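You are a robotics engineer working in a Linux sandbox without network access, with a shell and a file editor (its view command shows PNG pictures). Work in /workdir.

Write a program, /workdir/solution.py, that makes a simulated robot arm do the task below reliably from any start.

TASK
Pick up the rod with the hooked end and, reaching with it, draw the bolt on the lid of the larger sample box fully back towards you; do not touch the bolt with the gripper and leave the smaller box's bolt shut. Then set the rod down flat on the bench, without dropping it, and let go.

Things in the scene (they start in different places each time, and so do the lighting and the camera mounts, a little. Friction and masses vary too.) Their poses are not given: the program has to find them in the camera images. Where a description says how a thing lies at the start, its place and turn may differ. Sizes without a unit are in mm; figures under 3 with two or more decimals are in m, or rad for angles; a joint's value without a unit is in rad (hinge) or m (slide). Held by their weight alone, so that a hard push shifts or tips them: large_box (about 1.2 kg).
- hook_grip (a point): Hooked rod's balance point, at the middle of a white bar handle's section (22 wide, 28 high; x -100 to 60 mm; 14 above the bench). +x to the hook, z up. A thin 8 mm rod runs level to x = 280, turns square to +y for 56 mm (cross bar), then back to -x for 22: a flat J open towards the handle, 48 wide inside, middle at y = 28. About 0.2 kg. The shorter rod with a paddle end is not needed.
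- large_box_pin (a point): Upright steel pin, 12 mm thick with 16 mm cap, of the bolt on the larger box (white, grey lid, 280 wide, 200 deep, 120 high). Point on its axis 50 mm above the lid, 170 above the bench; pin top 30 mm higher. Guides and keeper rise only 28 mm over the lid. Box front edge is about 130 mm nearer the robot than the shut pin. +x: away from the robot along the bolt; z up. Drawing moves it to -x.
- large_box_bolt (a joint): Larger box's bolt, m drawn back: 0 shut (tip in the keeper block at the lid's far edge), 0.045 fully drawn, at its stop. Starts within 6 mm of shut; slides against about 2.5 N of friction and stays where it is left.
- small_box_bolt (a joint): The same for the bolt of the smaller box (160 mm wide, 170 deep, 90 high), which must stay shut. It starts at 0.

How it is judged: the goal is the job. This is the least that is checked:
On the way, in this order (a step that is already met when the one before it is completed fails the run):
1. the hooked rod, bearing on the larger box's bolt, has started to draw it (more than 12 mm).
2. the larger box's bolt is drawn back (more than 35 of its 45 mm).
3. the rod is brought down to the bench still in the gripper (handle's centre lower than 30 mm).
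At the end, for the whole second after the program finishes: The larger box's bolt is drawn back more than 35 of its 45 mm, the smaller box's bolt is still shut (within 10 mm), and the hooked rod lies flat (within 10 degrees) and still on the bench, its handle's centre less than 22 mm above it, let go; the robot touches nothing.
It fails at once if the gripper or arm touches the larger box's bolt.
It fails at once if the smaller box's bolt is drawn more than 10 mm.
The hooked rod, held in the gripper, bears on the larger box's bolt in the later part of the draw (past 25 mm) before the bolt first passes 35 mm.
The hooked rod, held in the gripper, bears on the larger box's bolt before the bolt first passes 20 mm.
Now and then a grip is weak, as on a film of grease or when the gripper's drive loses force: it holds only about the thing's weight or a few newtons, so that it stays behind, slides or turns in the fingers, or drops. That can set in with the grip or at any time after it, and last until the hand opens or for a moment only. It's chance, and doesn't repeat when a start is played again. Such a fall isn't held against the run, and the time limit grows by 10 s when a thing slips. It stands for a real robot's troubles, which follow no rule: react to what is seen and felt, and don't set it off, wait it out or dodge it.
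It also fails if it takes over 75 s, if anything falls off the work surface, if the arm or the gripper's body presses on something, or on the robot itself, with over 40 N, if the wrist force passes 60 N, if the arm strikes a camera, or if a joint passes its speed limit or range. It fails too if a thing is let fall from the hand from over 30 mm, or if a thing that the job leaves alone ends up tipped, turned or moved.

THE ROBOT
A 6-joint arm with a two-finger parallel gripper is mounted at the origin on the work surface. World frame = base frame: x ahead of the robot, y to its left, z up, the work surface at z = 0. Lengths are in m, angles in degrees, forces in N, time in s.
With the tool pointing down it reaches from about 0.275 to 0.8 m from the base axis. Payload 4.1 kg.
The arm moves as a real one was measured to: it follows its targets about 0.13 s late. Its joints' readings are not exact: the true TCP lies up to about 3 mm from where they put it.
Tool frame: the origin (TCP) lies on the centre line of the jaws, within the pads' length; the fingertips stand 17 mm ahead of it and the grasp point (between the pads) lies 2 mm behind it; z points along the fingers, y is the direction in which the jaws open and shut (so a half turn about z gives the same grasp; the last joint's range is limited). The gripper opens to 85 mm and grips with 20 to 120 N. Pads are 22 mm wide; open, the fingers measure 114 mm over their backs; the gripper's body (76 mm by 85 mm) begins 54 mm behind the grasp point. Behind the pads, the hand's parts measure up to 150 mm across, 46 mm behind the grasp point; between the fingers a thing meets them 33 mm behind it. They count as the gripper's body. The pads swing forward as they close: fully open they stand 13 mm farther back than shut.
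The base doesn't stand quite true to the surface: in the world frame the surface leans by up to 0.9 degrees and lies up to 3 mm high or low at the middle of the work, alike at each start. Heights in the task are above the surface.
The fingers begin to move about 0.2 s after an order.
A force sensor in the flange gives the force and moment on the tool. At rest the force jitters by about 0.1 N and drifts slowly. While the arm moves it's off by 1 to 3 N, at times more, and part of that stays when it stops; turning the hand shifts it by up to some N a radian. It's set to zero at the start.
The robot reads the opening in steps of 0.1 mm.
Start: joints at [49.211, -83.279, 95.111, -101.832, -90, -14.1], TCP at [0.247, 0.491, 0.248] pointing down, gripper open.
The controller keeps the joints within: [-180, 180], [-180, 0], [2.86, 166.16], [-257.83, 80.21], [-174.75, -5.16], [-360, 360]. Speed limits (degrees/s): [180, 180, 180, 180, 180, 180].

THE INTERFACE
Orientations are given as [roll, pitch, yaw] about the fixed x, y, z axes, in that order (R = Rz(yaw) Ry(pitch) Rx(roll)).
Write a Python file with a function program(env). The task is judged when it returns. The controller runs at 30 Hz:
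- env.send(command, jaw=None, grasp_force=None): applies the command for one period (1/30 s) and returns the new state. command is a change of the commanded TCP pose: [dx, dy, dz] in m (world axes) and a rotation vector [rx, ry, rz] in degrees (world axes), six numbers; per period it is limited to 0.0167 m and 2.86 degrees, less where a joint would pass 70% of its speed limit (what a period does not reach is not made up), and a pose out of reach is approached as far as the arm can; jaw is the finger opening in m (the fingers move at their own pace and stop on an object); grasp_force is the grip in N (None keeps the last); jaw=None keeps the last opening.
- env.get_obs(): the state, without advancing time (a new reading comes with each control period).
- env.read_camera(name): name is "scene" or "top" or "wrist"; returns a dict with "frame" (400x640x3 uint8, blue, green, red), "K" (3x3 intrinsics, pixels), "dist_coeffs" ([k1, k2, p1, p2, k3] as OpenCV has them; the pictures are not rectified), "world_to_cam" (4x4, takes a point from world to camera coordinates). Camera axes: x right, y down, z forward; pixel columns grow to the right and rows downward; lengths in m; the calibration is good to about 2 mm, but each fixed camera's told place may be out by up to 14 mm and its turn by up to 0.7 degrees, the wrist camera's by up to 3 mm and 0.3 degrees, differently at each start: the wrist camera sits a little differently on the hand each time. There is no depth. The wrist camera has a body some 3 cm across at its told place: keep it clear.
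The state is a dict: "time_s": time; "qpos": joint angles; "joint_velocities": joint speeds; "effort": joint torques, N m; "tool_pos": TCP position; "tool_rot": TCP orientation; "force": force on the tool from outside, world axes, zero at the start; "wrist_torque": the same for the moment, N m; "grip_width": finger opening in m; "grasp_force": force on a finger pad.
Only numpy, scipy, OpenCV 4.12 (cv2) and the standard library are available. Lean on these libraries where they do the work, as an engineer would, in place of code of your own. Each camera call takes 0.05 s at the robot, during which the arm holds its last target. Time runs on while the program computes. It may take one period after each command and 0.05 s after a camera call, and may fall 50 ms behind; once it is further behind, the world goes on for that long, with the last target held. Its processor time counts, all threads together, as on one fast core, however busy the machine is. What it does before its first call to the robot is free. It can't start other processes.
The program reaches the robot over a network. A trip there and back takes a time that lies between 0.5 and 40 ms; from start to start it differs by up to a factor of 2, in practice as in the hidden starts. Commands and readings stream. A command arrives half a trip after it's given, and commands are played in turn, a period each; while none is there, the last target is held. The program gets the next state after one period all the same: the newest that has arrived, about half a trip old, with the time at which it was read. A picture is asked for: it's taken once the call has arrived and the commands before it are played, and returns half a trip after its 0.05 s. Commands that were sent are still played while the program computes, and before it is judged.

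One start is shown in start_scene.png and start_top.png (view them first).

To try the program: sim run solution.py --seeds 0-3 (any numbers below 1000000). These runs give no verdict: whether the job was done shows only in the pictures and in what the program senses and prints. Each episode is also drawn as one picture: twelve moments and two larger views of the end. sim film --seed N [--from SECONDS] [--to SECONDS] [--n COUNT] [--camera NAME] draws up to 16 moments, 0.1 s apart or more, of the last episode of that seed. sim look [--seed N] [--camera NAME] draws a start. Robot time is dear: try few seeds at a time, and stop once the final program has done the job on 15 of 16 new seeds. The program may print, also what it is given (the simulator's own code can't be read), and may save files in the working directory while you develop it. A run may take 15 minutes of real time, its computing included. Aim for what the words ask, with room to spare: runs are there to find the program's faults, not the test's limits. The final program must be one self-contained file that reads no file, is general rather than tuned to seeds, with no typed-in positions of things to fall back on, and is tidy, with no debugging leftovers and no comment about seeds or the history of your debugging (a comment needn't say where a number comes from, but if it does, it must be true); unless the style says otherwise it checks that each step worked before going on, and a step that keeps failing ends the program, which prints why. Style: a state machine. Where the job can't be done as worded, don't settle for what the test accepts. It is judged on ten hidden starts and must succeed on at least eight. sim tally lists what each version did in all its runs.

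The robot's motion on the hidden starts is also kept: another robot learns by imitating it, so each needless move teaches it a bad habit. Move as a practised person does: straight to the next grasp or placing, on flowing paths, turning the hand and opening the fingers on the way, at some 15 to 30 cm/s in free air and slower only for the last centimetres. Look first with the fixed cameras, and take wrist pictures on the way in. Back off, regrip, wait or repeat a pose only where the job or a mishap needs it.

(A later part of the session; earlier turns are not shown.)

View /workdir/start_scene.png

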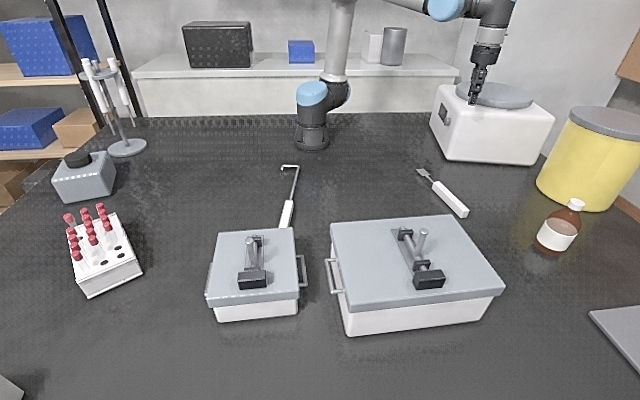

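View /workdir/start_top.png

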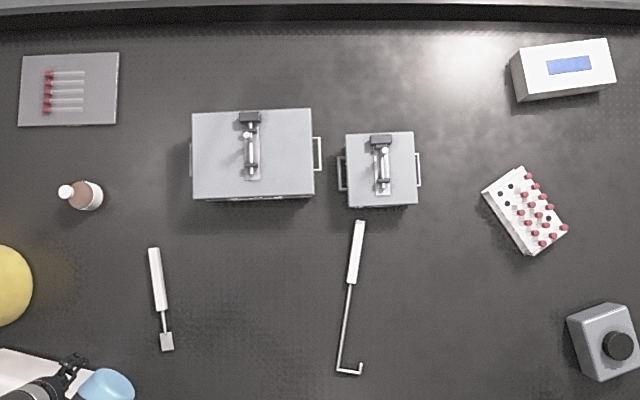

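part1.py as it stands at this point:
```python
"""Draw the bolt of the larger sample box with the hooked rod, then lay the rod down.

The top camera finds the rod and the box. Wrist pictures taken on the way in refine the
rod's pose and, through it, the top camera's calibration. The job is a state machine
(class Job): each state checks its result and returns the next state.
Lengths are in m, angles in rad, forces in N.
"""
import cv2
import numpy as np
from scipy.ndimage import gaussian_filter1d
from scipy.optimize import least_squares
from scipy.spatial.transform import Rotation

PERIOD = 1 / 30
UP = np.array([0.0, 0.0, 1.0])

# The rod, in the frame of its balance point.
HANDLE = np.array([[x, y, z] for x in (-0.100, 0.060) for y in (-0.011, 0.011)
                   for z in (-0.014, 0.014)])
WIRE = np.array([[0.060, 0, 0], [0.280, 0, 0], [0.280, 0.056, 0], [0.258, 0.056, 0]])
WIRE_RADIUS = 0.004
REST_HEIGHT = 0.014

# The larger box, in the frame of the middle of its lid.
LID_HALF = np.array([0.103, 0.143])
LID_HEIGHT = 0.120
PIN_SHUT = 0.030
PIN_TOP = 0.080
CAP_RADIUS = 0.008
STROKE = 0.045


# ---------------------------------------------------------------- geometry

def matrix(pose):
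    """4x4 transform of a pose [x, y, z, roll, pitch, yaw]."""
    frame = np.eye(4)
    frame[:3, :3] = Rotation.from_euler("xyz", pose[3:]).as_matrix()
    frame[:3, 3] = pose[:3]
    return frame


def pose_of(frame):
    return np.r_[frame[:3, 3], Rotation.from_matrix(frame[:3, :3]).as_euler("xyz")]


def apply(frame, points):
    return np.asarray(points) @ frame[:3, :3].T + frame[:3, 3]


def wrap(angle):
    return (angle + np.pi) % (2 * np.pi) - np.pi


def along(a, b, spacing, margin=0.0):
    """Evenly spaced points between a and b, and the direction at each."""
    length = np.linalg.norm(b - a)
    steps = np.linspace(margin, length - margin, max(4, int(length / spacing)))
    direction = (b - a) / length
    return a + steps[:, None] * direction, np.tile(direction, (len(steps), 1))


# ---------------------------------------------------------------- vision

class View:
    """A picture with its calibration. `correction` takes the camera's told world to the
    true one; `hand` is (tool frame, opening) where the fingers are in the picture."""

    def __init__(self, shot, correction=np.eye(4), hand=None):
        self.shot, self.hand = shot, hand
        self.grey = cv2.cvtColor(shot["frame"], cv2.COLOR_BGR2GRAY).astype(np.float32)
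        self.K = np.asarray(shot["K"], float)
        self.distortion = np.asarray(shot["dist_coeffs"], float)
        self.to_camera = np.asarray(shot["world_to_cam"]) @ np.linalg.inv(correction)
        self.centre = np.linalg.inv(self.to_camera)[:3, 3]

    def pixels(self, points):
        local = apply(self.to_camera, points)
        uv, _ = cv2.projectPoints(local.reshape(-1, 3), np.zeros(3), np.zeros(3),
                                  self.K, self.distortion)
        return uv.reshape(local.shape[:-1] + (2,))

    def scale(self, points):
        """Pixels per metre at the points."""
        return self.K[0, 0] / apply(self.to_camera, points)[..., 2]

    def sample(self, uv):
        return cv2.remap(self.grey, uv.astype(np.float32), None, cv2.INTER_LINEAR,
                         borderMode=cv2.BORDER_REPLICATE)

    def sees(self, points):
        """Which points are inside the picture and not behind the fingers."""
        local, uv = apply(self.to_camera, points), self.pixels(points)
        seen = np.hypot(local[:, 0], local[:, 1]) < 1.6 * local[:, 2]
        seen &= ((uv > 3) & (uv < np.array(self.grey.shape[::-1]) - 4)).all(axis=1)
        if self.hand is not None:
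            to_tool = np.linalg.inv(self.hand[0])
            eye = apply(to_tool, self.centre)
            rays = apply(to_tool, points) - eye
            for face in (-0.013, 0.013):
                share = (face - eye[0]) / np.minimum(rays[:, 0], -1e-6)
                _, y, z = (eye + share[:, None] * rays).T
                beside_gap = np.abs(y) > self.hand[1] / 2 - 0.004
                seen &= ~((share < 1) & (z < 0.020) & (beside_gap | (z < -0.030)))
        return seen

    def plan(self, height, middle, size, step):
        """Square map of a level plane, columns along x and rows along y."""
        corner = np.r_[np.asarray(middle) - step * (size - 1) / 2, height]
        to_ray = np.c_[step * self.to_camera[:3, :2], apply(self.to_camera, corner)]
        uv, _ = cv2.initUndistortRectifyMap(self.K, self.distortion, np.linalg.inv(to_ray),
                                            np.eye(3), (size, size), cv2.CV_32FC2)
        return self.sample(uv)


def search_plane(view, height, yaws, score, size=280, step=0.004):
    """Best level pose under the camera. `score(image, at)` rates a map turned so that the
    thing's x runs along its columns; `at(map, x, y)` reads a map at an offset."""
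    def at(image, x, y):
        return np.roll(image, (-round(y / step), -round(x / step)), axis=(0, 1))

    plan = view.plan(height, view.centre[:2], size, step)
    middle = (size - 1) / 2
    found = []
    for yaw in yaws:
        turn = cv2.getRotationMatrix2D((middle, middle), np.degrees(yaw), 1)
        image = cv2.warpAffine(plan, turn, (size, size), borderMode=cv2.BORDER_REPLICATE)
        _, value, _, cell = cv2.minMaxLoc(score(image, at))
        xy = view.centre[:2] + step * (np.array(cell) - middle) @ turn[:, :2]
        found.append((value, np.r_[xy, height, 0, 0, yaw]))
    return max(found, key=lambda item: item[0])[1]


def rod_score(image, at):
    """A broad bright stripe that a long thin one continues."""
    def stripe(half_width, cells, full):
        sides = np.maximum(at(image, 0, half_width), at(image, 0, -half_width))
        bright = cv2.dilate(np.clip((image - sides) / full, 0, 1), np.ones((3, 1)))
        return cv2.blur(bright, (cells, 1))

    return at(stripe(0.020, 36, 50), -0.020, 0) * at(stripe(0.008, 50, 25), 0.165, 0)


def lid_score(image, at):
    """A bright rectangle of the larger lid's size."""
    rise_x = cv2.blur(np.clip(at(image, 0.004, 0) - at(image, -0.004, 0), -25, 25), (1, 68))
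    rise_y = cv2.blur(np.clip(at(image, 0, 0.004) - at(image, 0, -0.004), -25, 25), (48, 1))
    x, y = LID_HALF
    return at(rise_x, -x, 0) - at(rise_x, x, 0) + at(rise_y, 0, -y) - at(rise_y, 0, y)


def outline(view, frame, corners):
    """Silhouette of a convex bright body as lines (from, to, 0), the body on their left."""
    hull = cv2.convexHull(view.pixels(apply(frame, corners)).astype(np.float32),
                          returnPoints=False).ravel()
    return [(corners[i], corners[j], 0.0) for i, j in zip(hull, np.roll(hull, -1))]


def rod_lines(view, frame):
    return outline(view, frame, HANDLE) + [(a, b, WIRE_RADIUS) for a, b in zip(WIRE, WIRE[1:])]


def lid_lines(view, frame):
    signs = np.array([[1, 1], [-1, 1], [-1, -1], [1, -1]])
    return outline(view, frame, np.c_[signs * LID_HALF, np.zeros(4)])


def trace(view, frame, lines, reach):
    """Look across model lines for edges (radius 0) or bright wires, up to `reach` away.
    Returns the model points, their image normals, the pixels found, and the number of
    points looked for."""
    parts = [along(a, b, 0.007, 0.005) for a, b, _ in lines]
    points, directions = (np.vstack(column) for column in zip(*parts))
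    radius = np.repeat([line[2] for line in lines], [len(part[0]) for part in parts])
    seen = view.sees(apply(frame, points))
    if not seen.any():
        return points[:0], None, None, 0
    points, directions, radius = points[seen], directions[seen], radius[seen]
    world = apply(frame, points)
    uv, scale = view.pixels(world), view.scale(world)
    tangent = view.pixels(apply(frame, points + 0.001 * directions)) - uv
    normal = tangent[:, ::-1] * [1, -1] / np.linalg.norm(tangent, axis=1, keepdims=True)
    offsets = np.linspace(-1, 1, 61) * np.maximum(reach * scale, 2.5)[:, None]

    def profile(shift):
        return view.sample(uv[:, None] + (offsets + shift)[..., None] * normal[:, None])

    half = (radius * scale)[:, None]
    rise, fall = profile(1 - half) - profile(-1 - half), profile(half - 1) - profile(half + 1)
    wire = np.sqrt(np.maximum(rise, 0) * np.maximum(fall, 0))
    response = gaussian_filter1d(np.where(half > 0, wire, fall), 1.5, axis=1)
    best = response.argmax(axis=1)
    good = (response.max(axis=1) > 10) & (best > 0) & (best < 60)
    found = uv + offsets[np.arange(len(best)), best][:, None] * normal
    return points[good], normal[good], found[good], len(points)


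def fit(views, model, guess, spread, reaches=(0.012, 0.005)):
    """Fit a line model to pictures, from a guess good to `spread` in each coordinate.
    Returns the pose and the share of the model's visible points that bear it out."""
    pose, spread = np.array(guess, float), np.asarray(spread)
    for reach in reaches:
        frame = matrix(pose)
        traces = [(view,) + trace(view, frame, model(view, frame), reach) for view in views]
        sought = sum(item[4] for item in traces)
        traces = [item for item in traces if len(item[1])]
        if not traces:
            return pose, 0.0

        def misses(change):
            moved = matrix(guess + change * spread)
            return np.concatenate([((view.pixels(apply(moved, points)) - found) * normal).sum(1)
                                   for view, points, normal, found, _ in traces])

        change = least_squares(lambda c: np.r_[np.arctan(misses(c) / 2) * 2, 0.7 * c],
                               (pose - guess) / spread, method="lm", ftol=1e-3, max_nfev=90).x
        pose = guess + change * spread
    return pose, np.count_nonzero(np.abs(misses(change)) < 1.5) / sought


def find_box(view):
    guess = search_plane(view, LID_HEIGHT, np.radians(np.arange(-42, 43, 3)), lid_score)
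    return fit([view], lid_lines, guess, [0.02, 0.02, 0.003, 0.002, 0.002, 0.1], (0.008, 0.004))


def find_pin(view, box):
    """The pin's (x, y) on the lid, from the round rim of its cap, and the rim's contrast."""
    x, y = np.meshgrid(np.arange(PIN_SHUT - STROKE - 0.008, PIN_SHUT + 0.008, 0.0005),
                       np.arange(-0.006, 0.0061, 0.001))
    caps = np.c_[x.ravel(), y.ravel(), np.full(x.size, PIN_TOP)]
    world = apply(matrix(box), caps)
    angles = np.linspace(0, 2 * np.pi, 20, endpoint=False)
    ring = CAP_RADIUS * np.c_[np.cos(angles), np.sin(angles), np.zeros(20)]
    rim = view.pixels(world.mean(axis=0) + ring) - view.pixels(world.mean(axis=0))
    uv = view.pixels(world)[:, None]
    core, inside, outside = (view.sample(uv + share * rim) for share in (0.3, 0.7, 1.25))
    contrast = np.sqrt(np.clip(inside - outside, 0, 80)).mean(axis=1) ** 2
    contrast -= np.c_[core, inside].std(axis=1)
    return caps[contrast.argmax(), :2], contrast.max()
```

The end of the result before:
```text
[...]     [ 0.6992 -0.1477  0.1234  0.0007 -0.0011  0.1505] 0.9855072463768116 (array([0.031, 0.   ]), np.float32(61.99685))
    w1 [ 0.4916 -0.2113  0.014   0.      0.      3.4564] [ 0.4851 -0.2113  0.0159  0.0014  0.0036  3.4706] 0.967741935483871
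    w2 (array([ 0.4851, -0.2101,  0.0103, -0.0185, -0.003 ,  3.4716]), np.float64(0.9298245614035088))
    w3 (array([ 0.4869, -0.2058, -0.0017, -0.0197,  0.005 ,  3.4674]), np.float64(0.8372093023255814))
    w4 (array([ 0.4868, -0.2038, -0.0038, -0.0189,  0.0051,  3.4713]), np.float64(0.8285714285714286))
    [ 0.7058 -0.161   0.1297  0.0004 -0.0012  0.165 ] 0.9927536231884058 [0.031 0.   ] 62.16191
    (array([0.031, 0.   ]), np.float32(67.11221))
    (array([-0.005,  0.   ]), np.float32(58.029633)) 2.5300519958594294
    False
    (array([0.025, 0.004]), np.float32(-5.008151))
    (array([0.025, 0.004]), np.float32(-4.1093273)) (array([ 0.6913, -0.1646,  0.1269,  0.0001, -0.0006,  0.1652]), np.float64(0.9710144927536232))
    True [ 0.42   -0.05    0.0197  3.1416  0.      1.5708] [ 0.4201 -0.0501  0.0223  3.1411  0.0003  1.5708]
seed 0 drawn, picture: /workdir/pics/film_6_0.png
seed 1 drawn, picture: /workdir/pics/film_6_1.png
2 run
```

```bash
cd /workdir; python3 -c "import matplotlib;print('mpl')"; cat > plot.py <<'E'
import pickle,sys,numpy as np,cv2
def panel(t,ys,lo,hi,name,t0,t1,W=1500,H=190):
    im=np.full((H,W,3),255,np.uint8)
    for k in np.arange(np.ceil(t0),t1):
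        x=int((k-t0)/(t1-t0)*W);cv2.line(im,(x,0),(x,H),(220,)*3);cv2.putText(im,'%d'%k,(x,H-3),0,.4,(0,0,0))
    for v in np.linspace(lo,hi,7):
        y=int((hi-v)/(hi-lo)*H);cv2.line(im,(0,y),(W,y),(220,)*3);cv2.putText(im,'%.3g'%v,(0,y+10),0,.4,(0,0,0))
    for y,c in zip(np.atleast_2d(ys.T),[(0,0,255),(0,150,0),(255,0,0)]):
        cv2.polylines(im,[np.c_[(t-t0)/(t1-t0)*W,(hi-y)/(hi-lo)*H].astype(np.int32)],False,c)
    cv2.putText(im,name,(60,14),0,.5,(0,0,0));im[-1]=0
    return im
o=[]
for a in sys.argv[1:]:
    n,*r=a.split(':');S,_,_=pickle.load(open(f'data/run{n}.pkl','rb'))
    g=lambda k:np.array([s[k] for s in S]);t=g('time_s');t0,t1=map(float,r) if r else (0,t[-1])
    v=np.gradient(g('tool_pos'),t+np.arange(len(t))*1e-6,axis=0)
    o+=[panel(t,g('force'),-6,6,n+' force',t0,t1),panel(t,g('wrist_torque'),-.9,.9,'torque',t0,t1),panel(t,v,-.3,.3,'vel',t0,t1,H=140),panel(t,np.c_[g('grip_width')*1e3,g('grasp_force')],0,120,'width, grip',t0,t1,H=110)]
cv2.imwrite('m.png',np.vstack(o))
E
python3 plot.py 0 1; cat > shots.py <<'E'
import pickle,sys,numpy as np,cv2
_,sh,_=pickle.load(open(f'data/run{sys.argv[1]}.pkl','rb'))
o=[]
for i,(n,s,r) in enumerate(sh):
    if len(sys.argv)>2 and not int(sys.argv[2])<=i<int(sys.argv[3]): continue
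    im=r['frame'].copy();cv2.putText(im,f"{i} {n} {s['time_s']:.1f}",(5,20),0,.7,(0,255,255),2);o.append(im)
while len(o)%3:o.append(o[0]*0)
cv2.imwrite('m2.png',np.vstack([np.hstack(o[i:i+3]) for i in range(0,len(o),3)]))
E
python3 shots.py 0 2 17
```

View /workdir/m.png

View /workdir/m2.png

```text
Traceback (most recent call last):
  File "<string>", line 1, in <module>
    import matplotlib;print('mpl')
    ^^^^^^^^^^^^^^^^^
ModuleNotFoundError: No module named 'matplotlib'
```

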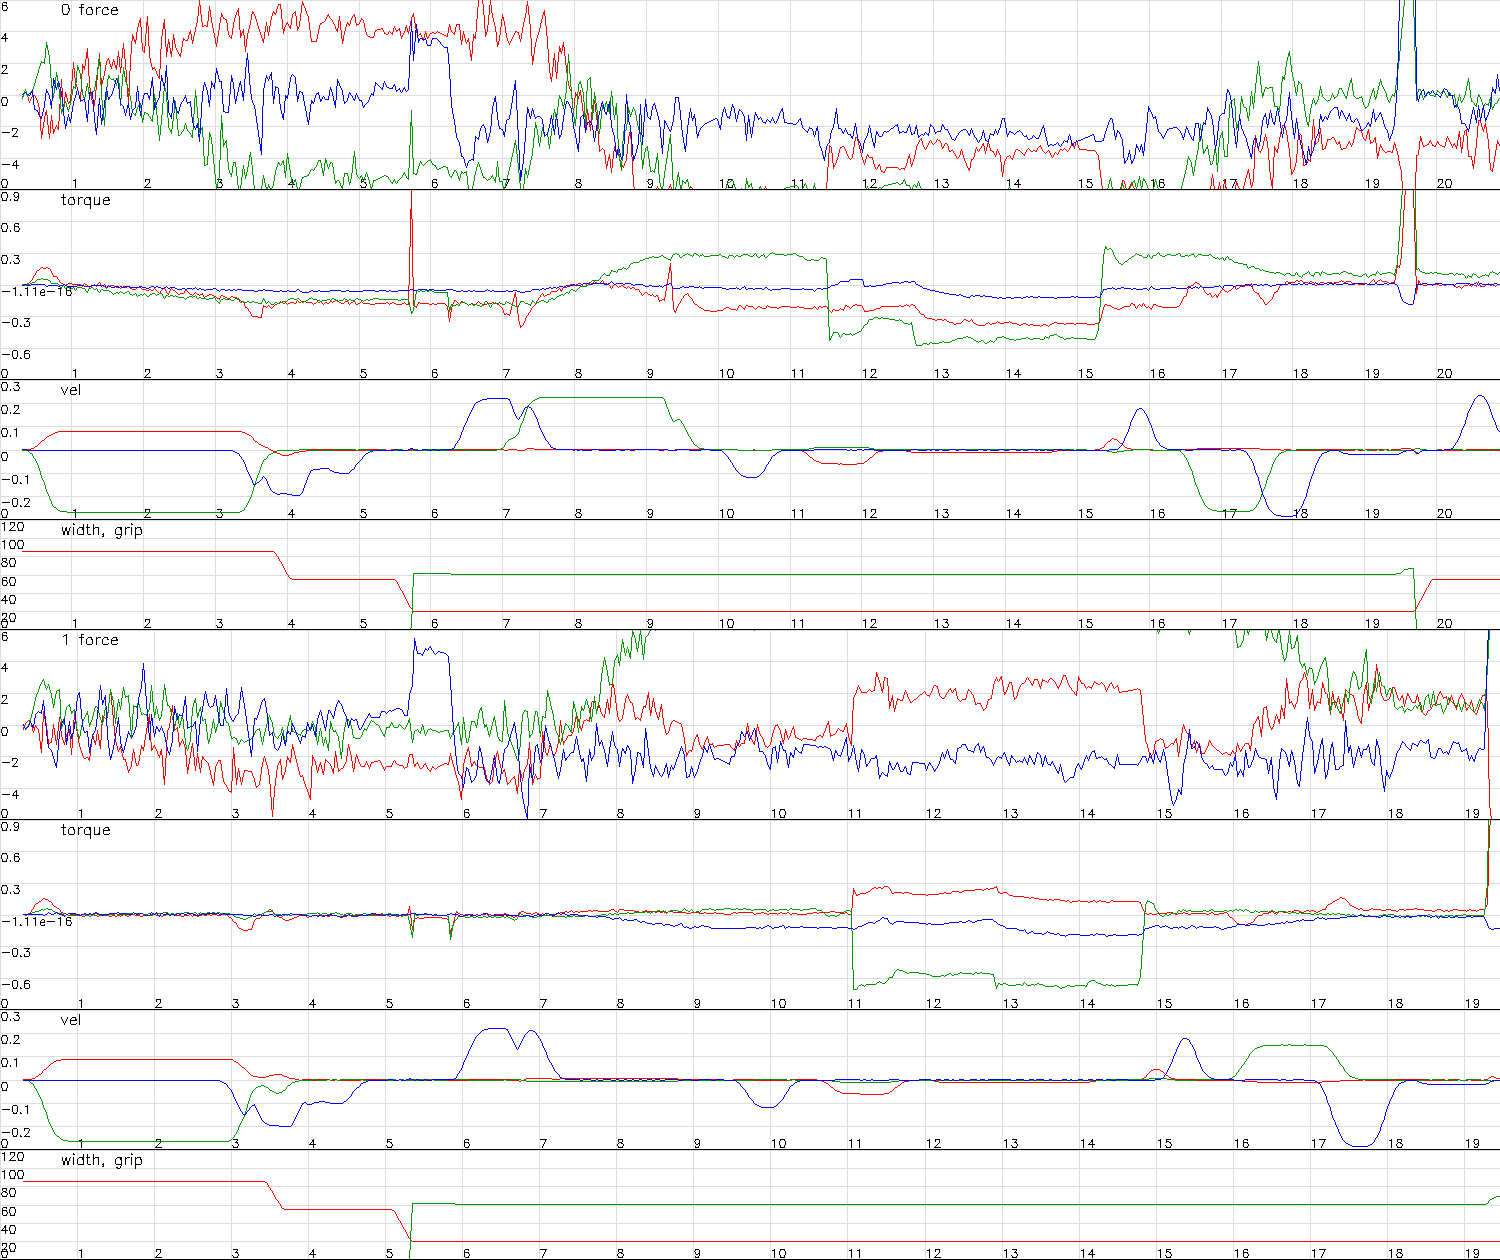

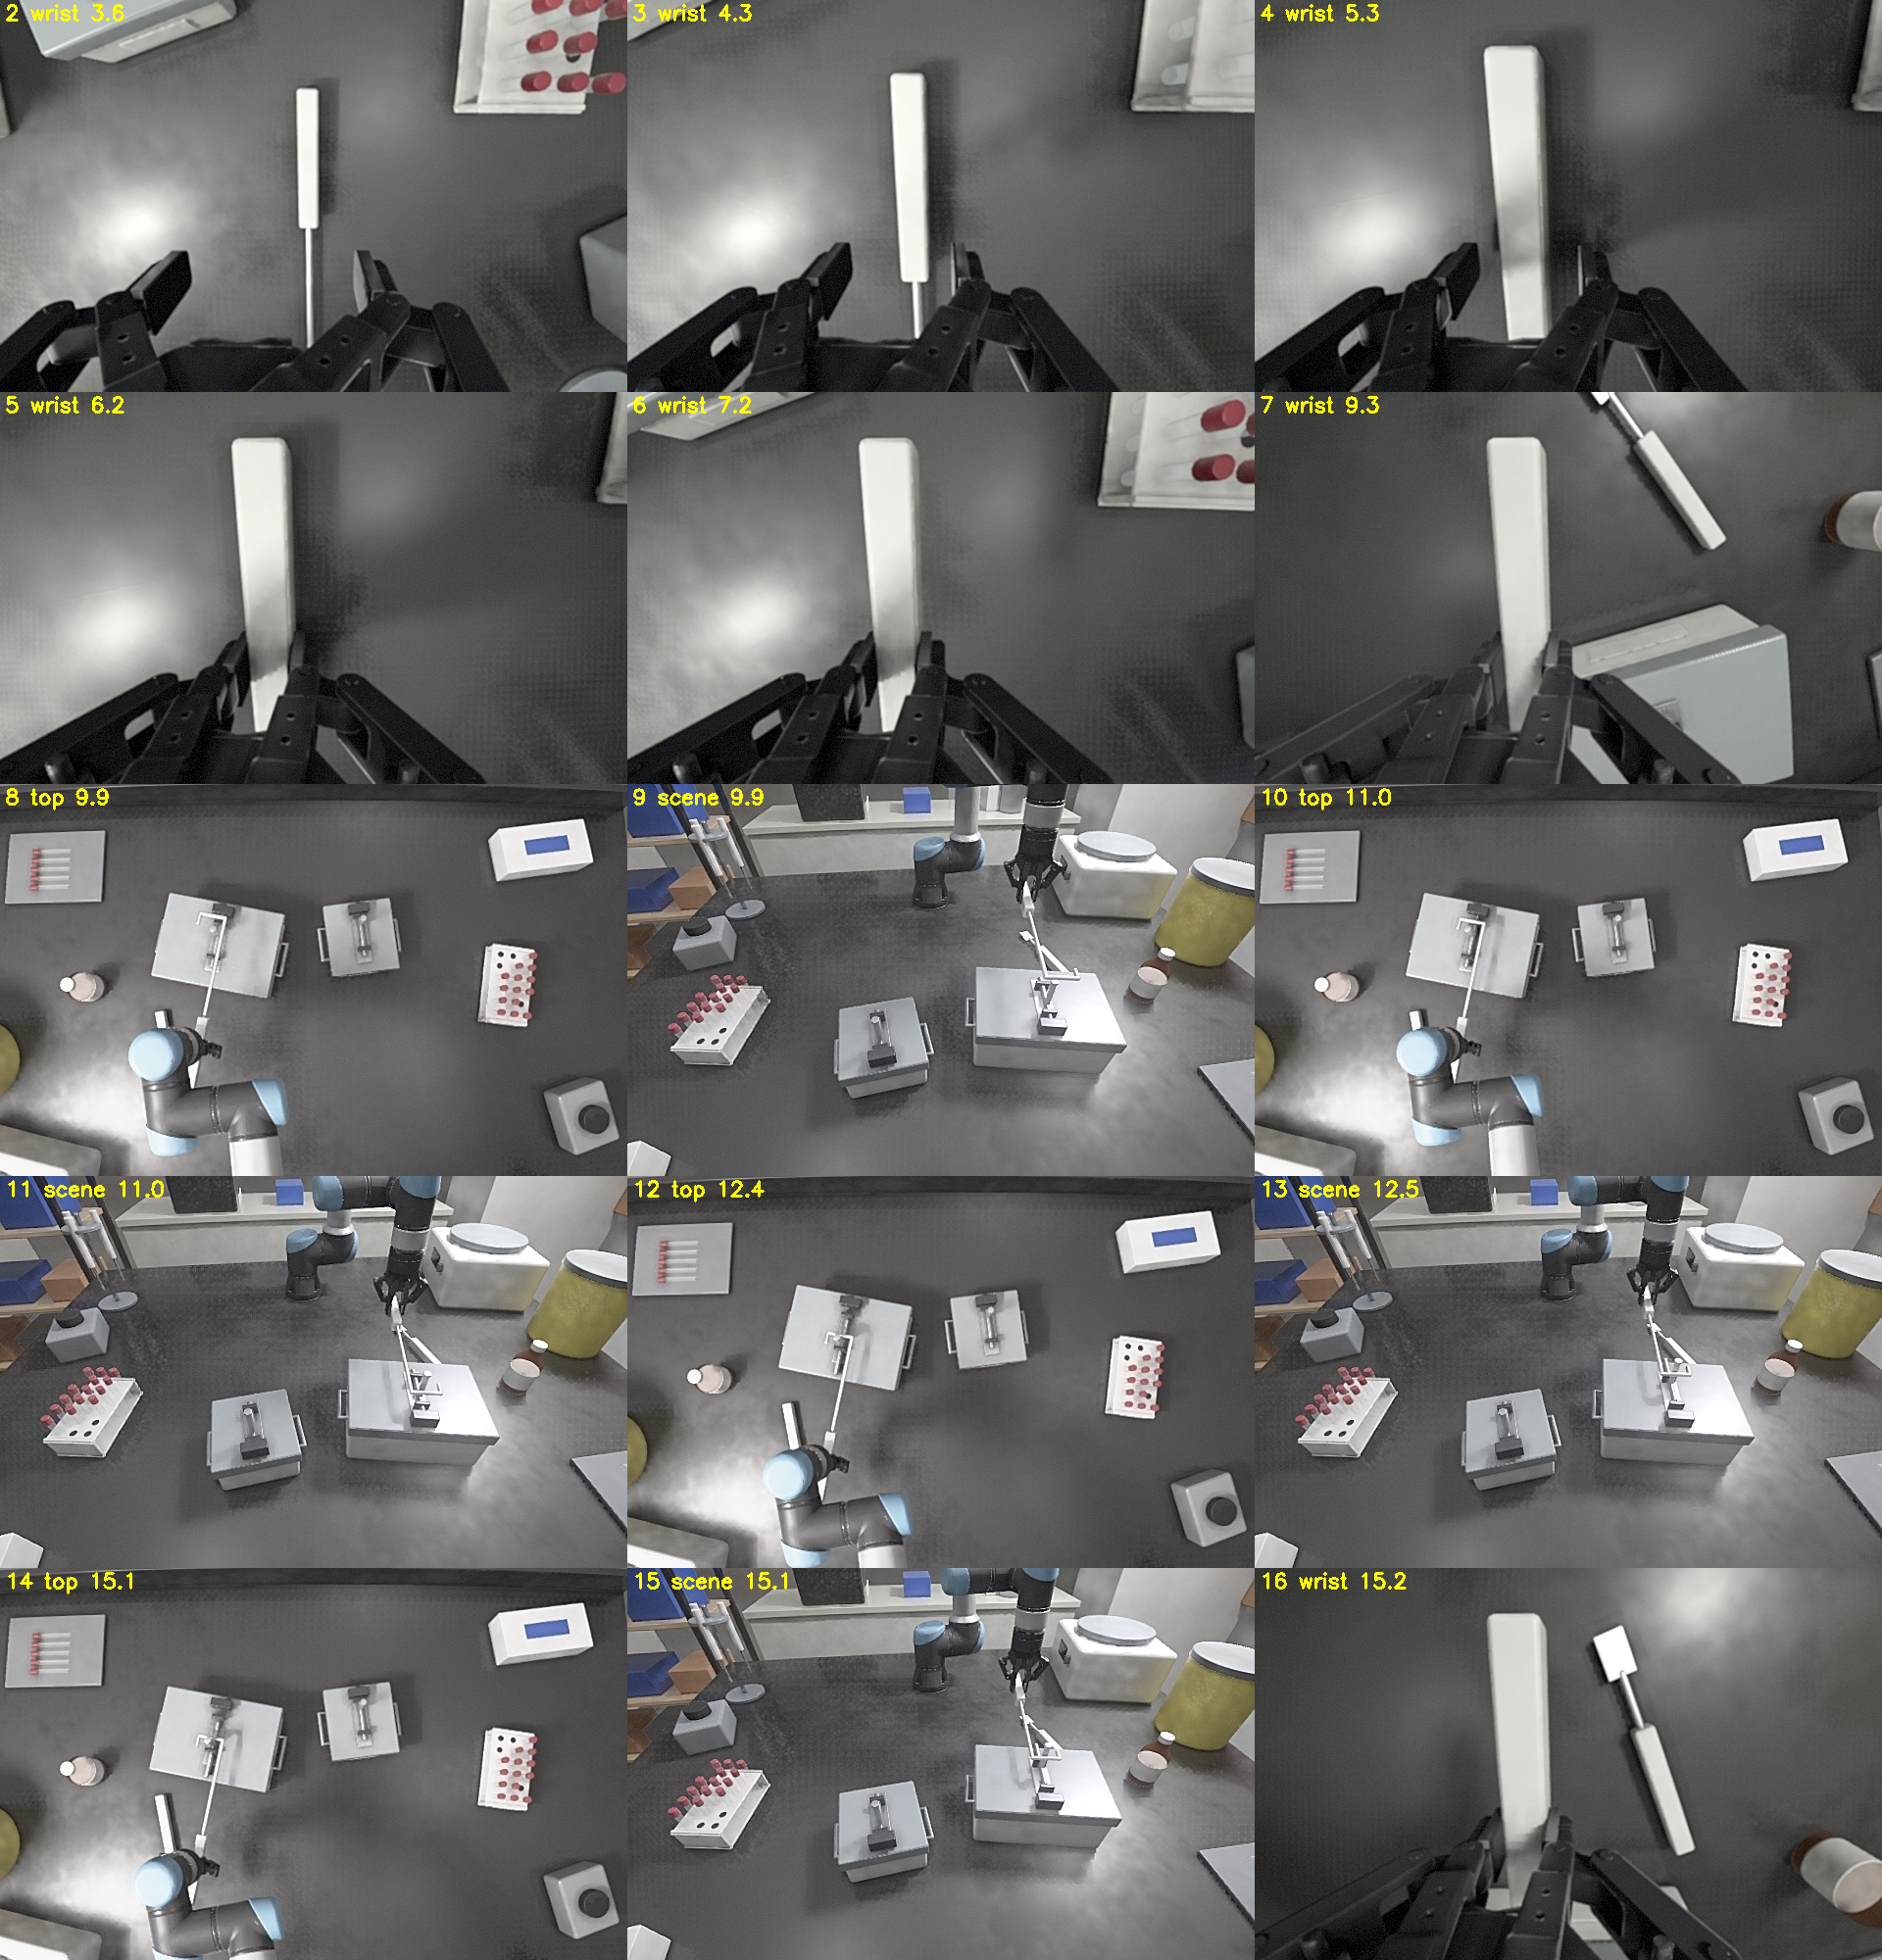

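```bash
cd /workdir; python3 - <<'E'
s=open('part1.py').read()
s=s.replace('''def outline(view, frame, corners):
    """Silhouette of a convex bright body as lines (from, to, 0), the body on their left."""
''','''def outline(view, frame, corners, radius=0.0):
    """Silhouette of a bright block whose edges are rounded to `radius`."""
    corners = corners - radius * np.sign(corners)
''')
s=s.replace("[(corners[i], corners[j], 0.0) for i, j in zip(hull, np.roll(hull, -1))]","[Line(corners[i], corners[j], radius, False) for i, j in zip(hull, np.roll(hull, -1))]")
s=s.replace('''def rod_lines(view, frame):
    return outline(view, frame, HANDLE) + [(a, b, WIRE_RADIUS) for a, b in zip(WIRE, WIRE[1:])]
''','''def handle_lines(view, frame):
    return outline(view, frame, HANDLE, HANDLE_ROUNDING)


def wire_lines(view, frame):
    return [Line(a, b, WIRE_RADIUS, True) for a, b in zip(WIRE, WIRE[1:])]


def rod_lines(view, frame):
    return handle_lines(view, frame) + wire_lines(view, frame)
''')
s=s.replace("WIRE = np","HANDLE_ROUNDING = 0.003\nWIRE = np",1)
s=s.replace("import cv2\n","from collections import Counter, namedtuple\n\nimport cv2\n",1)
s=s.replace("class View:",'''# Axis of a rounded edge with the bright body on one side, or of a bright wire.
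Line = namedtuple("Line", "start end radius is_wire")


class View:''')
s=s.replace('''    parts = [along(a, b, 0.007, 0.005) for a, b, _ in lines]
''','''    parts = [along(line.start, line.end, 0.007, 0.003) for line in lines]
''')
s=s.replace('''    radius = np.repeat([line[2] for line in lines], [len(part[0]) for part in parts])
''','''    kinds = np.repeat([line[2:] for line in lines], [len(part[0]) for part in parts], axis=0)
''')
s=s.replace("points, directions, radius = points[seen], directions[seen], radius[seen]","points, directions, (radius, is_wire) = points[seen], directions[seen], kinds[seen].T")
s=s.replace("np.where(half > 0, wire, fall)","np.where(is_wire[:, None], wire, fall)").replace("edges (radius 0) or bright wires","edges or wires")
open('part1.py','w').write(s)
E
cat > t2.py <<'E'
import part1,pickle
from part1 import *
np.set_printoptions(precision=4,suppress=True,linewidth=150)
for n in '01':
    S,sh,_=pickle.load(open(f'data/run{n}.pkl','rb'))
    M=lambda s:matrix(np.r_[s['tool_pos'],np.radians(s['tool_rot'])])
    mount=np.linalg.inv(sh[0][2]['world_to_cam']@M(sh[0][1]))
    W=lambda i:View(sh[i][2],hand=(np.linalg.inv(mount@sh[i][2]['world_to_cam']),sh[i][1]['grip_width']))
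    g=np.array({'0':[.474,-.301,.014,0,0,2.99],'1':[.485,-.21,.014,0,0,3.47]}[n])
    for i in (2,3):print('tool z',W(i).hand[0][2,3],sh[i][1]['tool_pos'][2],sh[i][2].keys())
    for r in (.002,.003,.004,.005):
        part1.HANDLE_ROUNDING=r;print(r)
        for I in ([2],[3],[4],[2,3],[2,3,4]):print(I,*fit([W(i) for i in I],rod_lines,g,[.02,.02,.02,.01,.05,.1],(.008,.004,.003)))
    part1.HANDLE_ROUNDING=.004
    for i in (5,6,7,16):
        v=W(i);T=v.hand[0];v=View(v.shot,np.linalg.inv(T),(np.eye(4),v.hand[1]))
        print('held',*fit([v],handle_lines,np.array([0,0,.011,np.pi,0,np.pi]),[.02,.002,.01,.003,.1,.01],(.008,.004,.003)))
    print(S[200]['grip_width'])
    k=[i for i,s in enumerate(S) if s['force'][2]>8][-1]
    for s in S[k-14:k]:print(s['time_s'],s['tool_pos'][2],s['force'],s['wrist_torque'])
E
python3 t2.py
```

```text
tool z 0.2201690254845593 0.21163800277492703 dict_keys(['frame', 'K', 'dist_coeffs', 'world_to_cam'])
tool z 0.10520455579001231 0.09652952589935869 dict_keys(['frame', 'K', 'dist_coeffs', 'world_to_cam'])
0.002
[2] [ 0.4738 -0.302   0.0207  0.0238  0.0383  2.9921] 0.9857142857142858
[3] [ 0.4746 -0.301   0.0122 -0.0179  0.0026  2.996 ] 0.9636363636363636
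[4] [ 0.4775 -0.2987  0.0019 -0.008   0.0292  2.9911] 0.8571428571428571
[2, 3] [ 0.4737 -0.3015  0.0182 -0.0372 -0.0024  2.9949] 0.9655172413793104
[2, 3, 4] [ 0.474  -0.3012  0.0167 -0.0809 -0.02    2.9977] 0.9512195121951219
0.003
[2] [ 0.4738 -0.302   0.0218  0.0217  0.0464  2.9915] 0.9857142857142858
[3] [ 0.4743 -0.3014  0.016  -0.0219 -0.001   2.9963] 0.9821428571428571
[4] [ 0.4776 -0.2989  0.003  -0.0043  0.0047  2.9984] 0.8095238095238095
[2, 3] [ 0.4738 -0.3016  0.0194 -0.0343  0.0043  2.9939] 0.9655172413793104
[2, 3, 4] [ 0.4742 -0.3013  0.0173 -0.0767 -0.0129  2.9971] 0.926829268292683
0.004
[2] [ 0.474  -0.3021  0.0239  0.0188  0.0651  2.9907] 0.9558823529411765
[3] [ 0.4742 -0.3015  0.0176 -0.0211  0.0044  2.9953] 0.8275862068965517
[4] [ 0.4774 -0.2992  0.0048 -0.0034  0.0075  2.9974] 0.85
[2, 3] [ 0.4739 -0.3019  0.0203 -0.0057  0.0244  2.9912] 0.9166666666666666
[2, 3, 4] [ 0.4743 -0.3014  0.0183 -0.0734 -0.0138  2.9963] 0.9371069182389937
0.005
[2] [ 0.4743 -0.3022  0.0261  0.018   0.092   2.9898] 0.9558823529411765
[3] [ 0.4741 -0.3017  0.0203 -0.0209 -0.0113  2.9981] 0.8620689655172413
[4] [ 0.4773 -0.2991  0.0051 -0.0026  0.0245  2.9927] 0.8
[2, 3] [ 0.4739 -0.302   0.0213 -0.003   0.026   2.9913] 0.8934426229508197
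[2, 3, 4] [ 0.4743 -0.3014  0.0192 -0.0703 -0.0125  2.9967] 0.94375
held [ 0.003  -0.0022  0.0227  3.1409 -0.0397  3.1459] 0.8285714285714286
held [ 0.0033 -0.0022  0.0229  3.141  -0.0002  3.1338] 0.7428571428571429
held [-0.0003  0.0026  0.006   3.1419 -0.0143  3.1386] 1.0
held [-0.0002  0.0026  0.0064  3.1419 -0.0147  3.1391] 1.0
0.02072
19.2167 0.029390780146758895 [-3.1093  0.9733 -1.0905] [0.0561 0.1    0.0041]
19.25 0.028721657081027824 [-3.4158  0.5275 -1.491 ] [0.0329 0.1071 0.0063]
19.2833 0.028048810211709484 [-3.6516  0.2394 -2.1289] [0.0324 0.1098 0.0116]
19.3167 0.027389071214449796 [-3.552  -0.2287 -2.227 ] [0.0211 0.1171 0.0093]
19.35 0.026721363679074284 [-3.5942 -0.4984 -2.8458] [0.012  0.1226 0.0136]
19.3833 0.026054737792373456 [-3.6445  0.0264 -2.3393] [0.0241 0.1128 0.0109]
19.4167 0.025392149510789365 [-3.0213 -0.0959 -1.8179] [0.0242 0.0901 0.0108]
19.45 0.02472639869264364 [-3.6292  1.3419  0.736 ] [ 0.1871  0.2096 -0.0075]
19.4833 0.02414142684895318 [-4.3502  2.4044  6.2933] [ 0.1665  0.4765 -0.065 ]
19.5167 0.023668275777015767 [-4.8114  3.9105 14.0878] [ 0.2729  0.8002 -0.1275]
19.55 0.023320215741560037 [-10.0747   6.7929  32.9492] [ 0.797   2.4017 -0.1612]
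19.5833 0.023289814229908747 [-10.8443   8.0412  39.0622] [ 1.0324  2.8547 -0.1771]
19.6167 0.02326688412917896 [-12.4441   8.5805  42.8737] [ 1.1636  3.2541 -0.1802]
19.65 0.023260672833747605 [-13.3742   8.7451  44.4549] [ 1.2245  3.4151 -0.1803]
tool z 0.22014633753846946 0.21026248100097703 dict_keys(['frame', 'K', 'dist_coeffs', 'world_to_cam'])
tool z 0.1092188092741553 0.09990600931010678 dict_keys(['frame', 'K', 'dist_coeffs', 'world_to_cam'])
0.002
[2] [ 0.4851 -0.2113  0.0202  0.0031  0.0936  3.4717] 0.971830985915493
[3] [ 0.4852 -0.2105  0.0147 -0.0189 -0.0207  3.4726] 0.9298245614035088
[4] [ 0.487  -0.2059 -0.0002 -0.0105  0.0785  3.448 ] 0.8571428571428571
[2, 3] [ 0.4849 -0.2111  0.0177 -0.0318 -0.0028  3.471 ] 0.9596774193548387
[2, 3, 4] [ 0.4851 -0.2109  0.0167 -0.0392 -0.02    3.4708] 0.8773006134969326
0.003
[2] [ 0.4854 -0.2112  0.0203  0.0007  0.0578  3.4715] 0.9682539682539683
[3] [ 0.4852 -0.2107  0.017  -0.0206 -0.0184  3.4723] 0.9344262295081968
[4] [ 0.4872 -0.2061  0.0015 -0.0042 -0.0046  3.4716] 0.8095238095238095
[2, 3] [ 0.4851 -0.2111  0.0187 -0.0306  0.0006  3.4704] 0.9523809523809523
[2, 3, 4] [ 0.4853 -0.2109  0.0177 -0.0431 -0.0189  3.4706] 0.8597560975609756
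0.004
[2] [ 0.4854 -0.2112  0.0201  0.0003  0.0474  3.471 ] 0.9672131147540983
[3] [ 0.4852 -0.2109  0.0186 -0.0186 -0.0011  3.4689] 0.9310344827586207
[4] [ 0.4871 -0.2063  0.0026 -0.0033 -0.0037  3.4708] 0.775
[2, 3] [ 0.4852 -0.211   0.019  -0.0263  0.0024  3.4701] 0.9516129032258065
[2, 3, 4] [ 0.4854 -0.211   0.0183 -0.0334 -0.0147  3.4696] 0.8404907975460123
0.005
[2] [ 0.4854 -0.211   0.0216 -0.0127  0.0556  3.4721] 0.9558823529411765
[3] [ 0.4853 -0.2109  0.0192 -0.0161 -0.0085  3.4711] 0.8448275862068966
[4] [ 0.4871 -0.2066  0.004  -0.0026  0.0102  3.4685] 0.7948717948717948
[2, 3] [ 0.4854 -0.211   0.0199 -0.0261  0.0066  3.4705] 0.9206349206349206
[2, 3, 4] [ 0.4855 -0.2109  0.0192 -0.034  -0.0188  3.47  ] 0.8343558282208589
held [ 0.0039 -0.0059  0.0238  3.1408  0.0166  3.1318] 0.7777777777777778
held [ 0.0041 -0.006   0.0238  3.1408  0.0351  3.1272] 0.7428571428571429
held [-0.0002 -0.0002  0.0059  3.1416 -0.0217  3.1402] 1.0
held [-0.0003 -0.0001  0.0051  3.1418 -0.0129  3.1393] 1.0
0.02072
18.9917 0.02869876677247122 [ 1.5759  1.4327 -1.6062] [ 0.0433  0.0035 -0.0264]
19.025 0.028030749479984525 [ 0.9228  1.3493 -1.5071] [ 0.0295 -0.0066 -0.0137]
19.0583 0.027363203809572974 [ 1.1776  1.1748 -2.2552] [ 0.0511 -0.0081 -0.0141]
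19.0917 0.02670033402522819 [ 1.5761  0.9537 -1.9528] [ 0.0431 -0.0077 -0.0205]
19.125 0.026028921108021998 [ 0.8192  0.7761 -2.3084] [ 0.0441 -0.0086 -0.0153]
19.1583 0.02536635773693659 [ 0.6694  1.0572 -1.7832] [ 0.0366 -0.0031 -0.011 ]
19.1917 0.02469405947556676 [ 1.204   1.5861 -1.4887] [ 0.0517 -0.0079 -0.0142]
19.225 0.02403241093294154 [ 1.8429  1.364  -1.5285] [ 0.0516 -0.0073 -0.0183]
19.2583 0.02336159570707676 [ 1.9178  0.9189 -1.4653] [ 0.0491  0.0065 -0.0216]
19.2917 0.022763024149837947 [1.3915 3.544  4.7938] [ 0.0967  0.3077 -0.0873]
19.325 0.02230122390277886 [-5.0332  6.9207 27.9016] [ 0.8112  2.0354 -0.1251]
19.3583 0.022166880534591798 [-6.7859  8.5278 41.6605] [ 1.1052  2.7895 -0.1352]
19.3917 0.022084739427113514 [-9.7253  9.429  54.0823] [ 1.6075  3.7355 -0.1312]
19.425 0.022045570766746316 [-11.6576  10.6589  60.233 ] [ 1.8077  4.1634 -0.1307]
```

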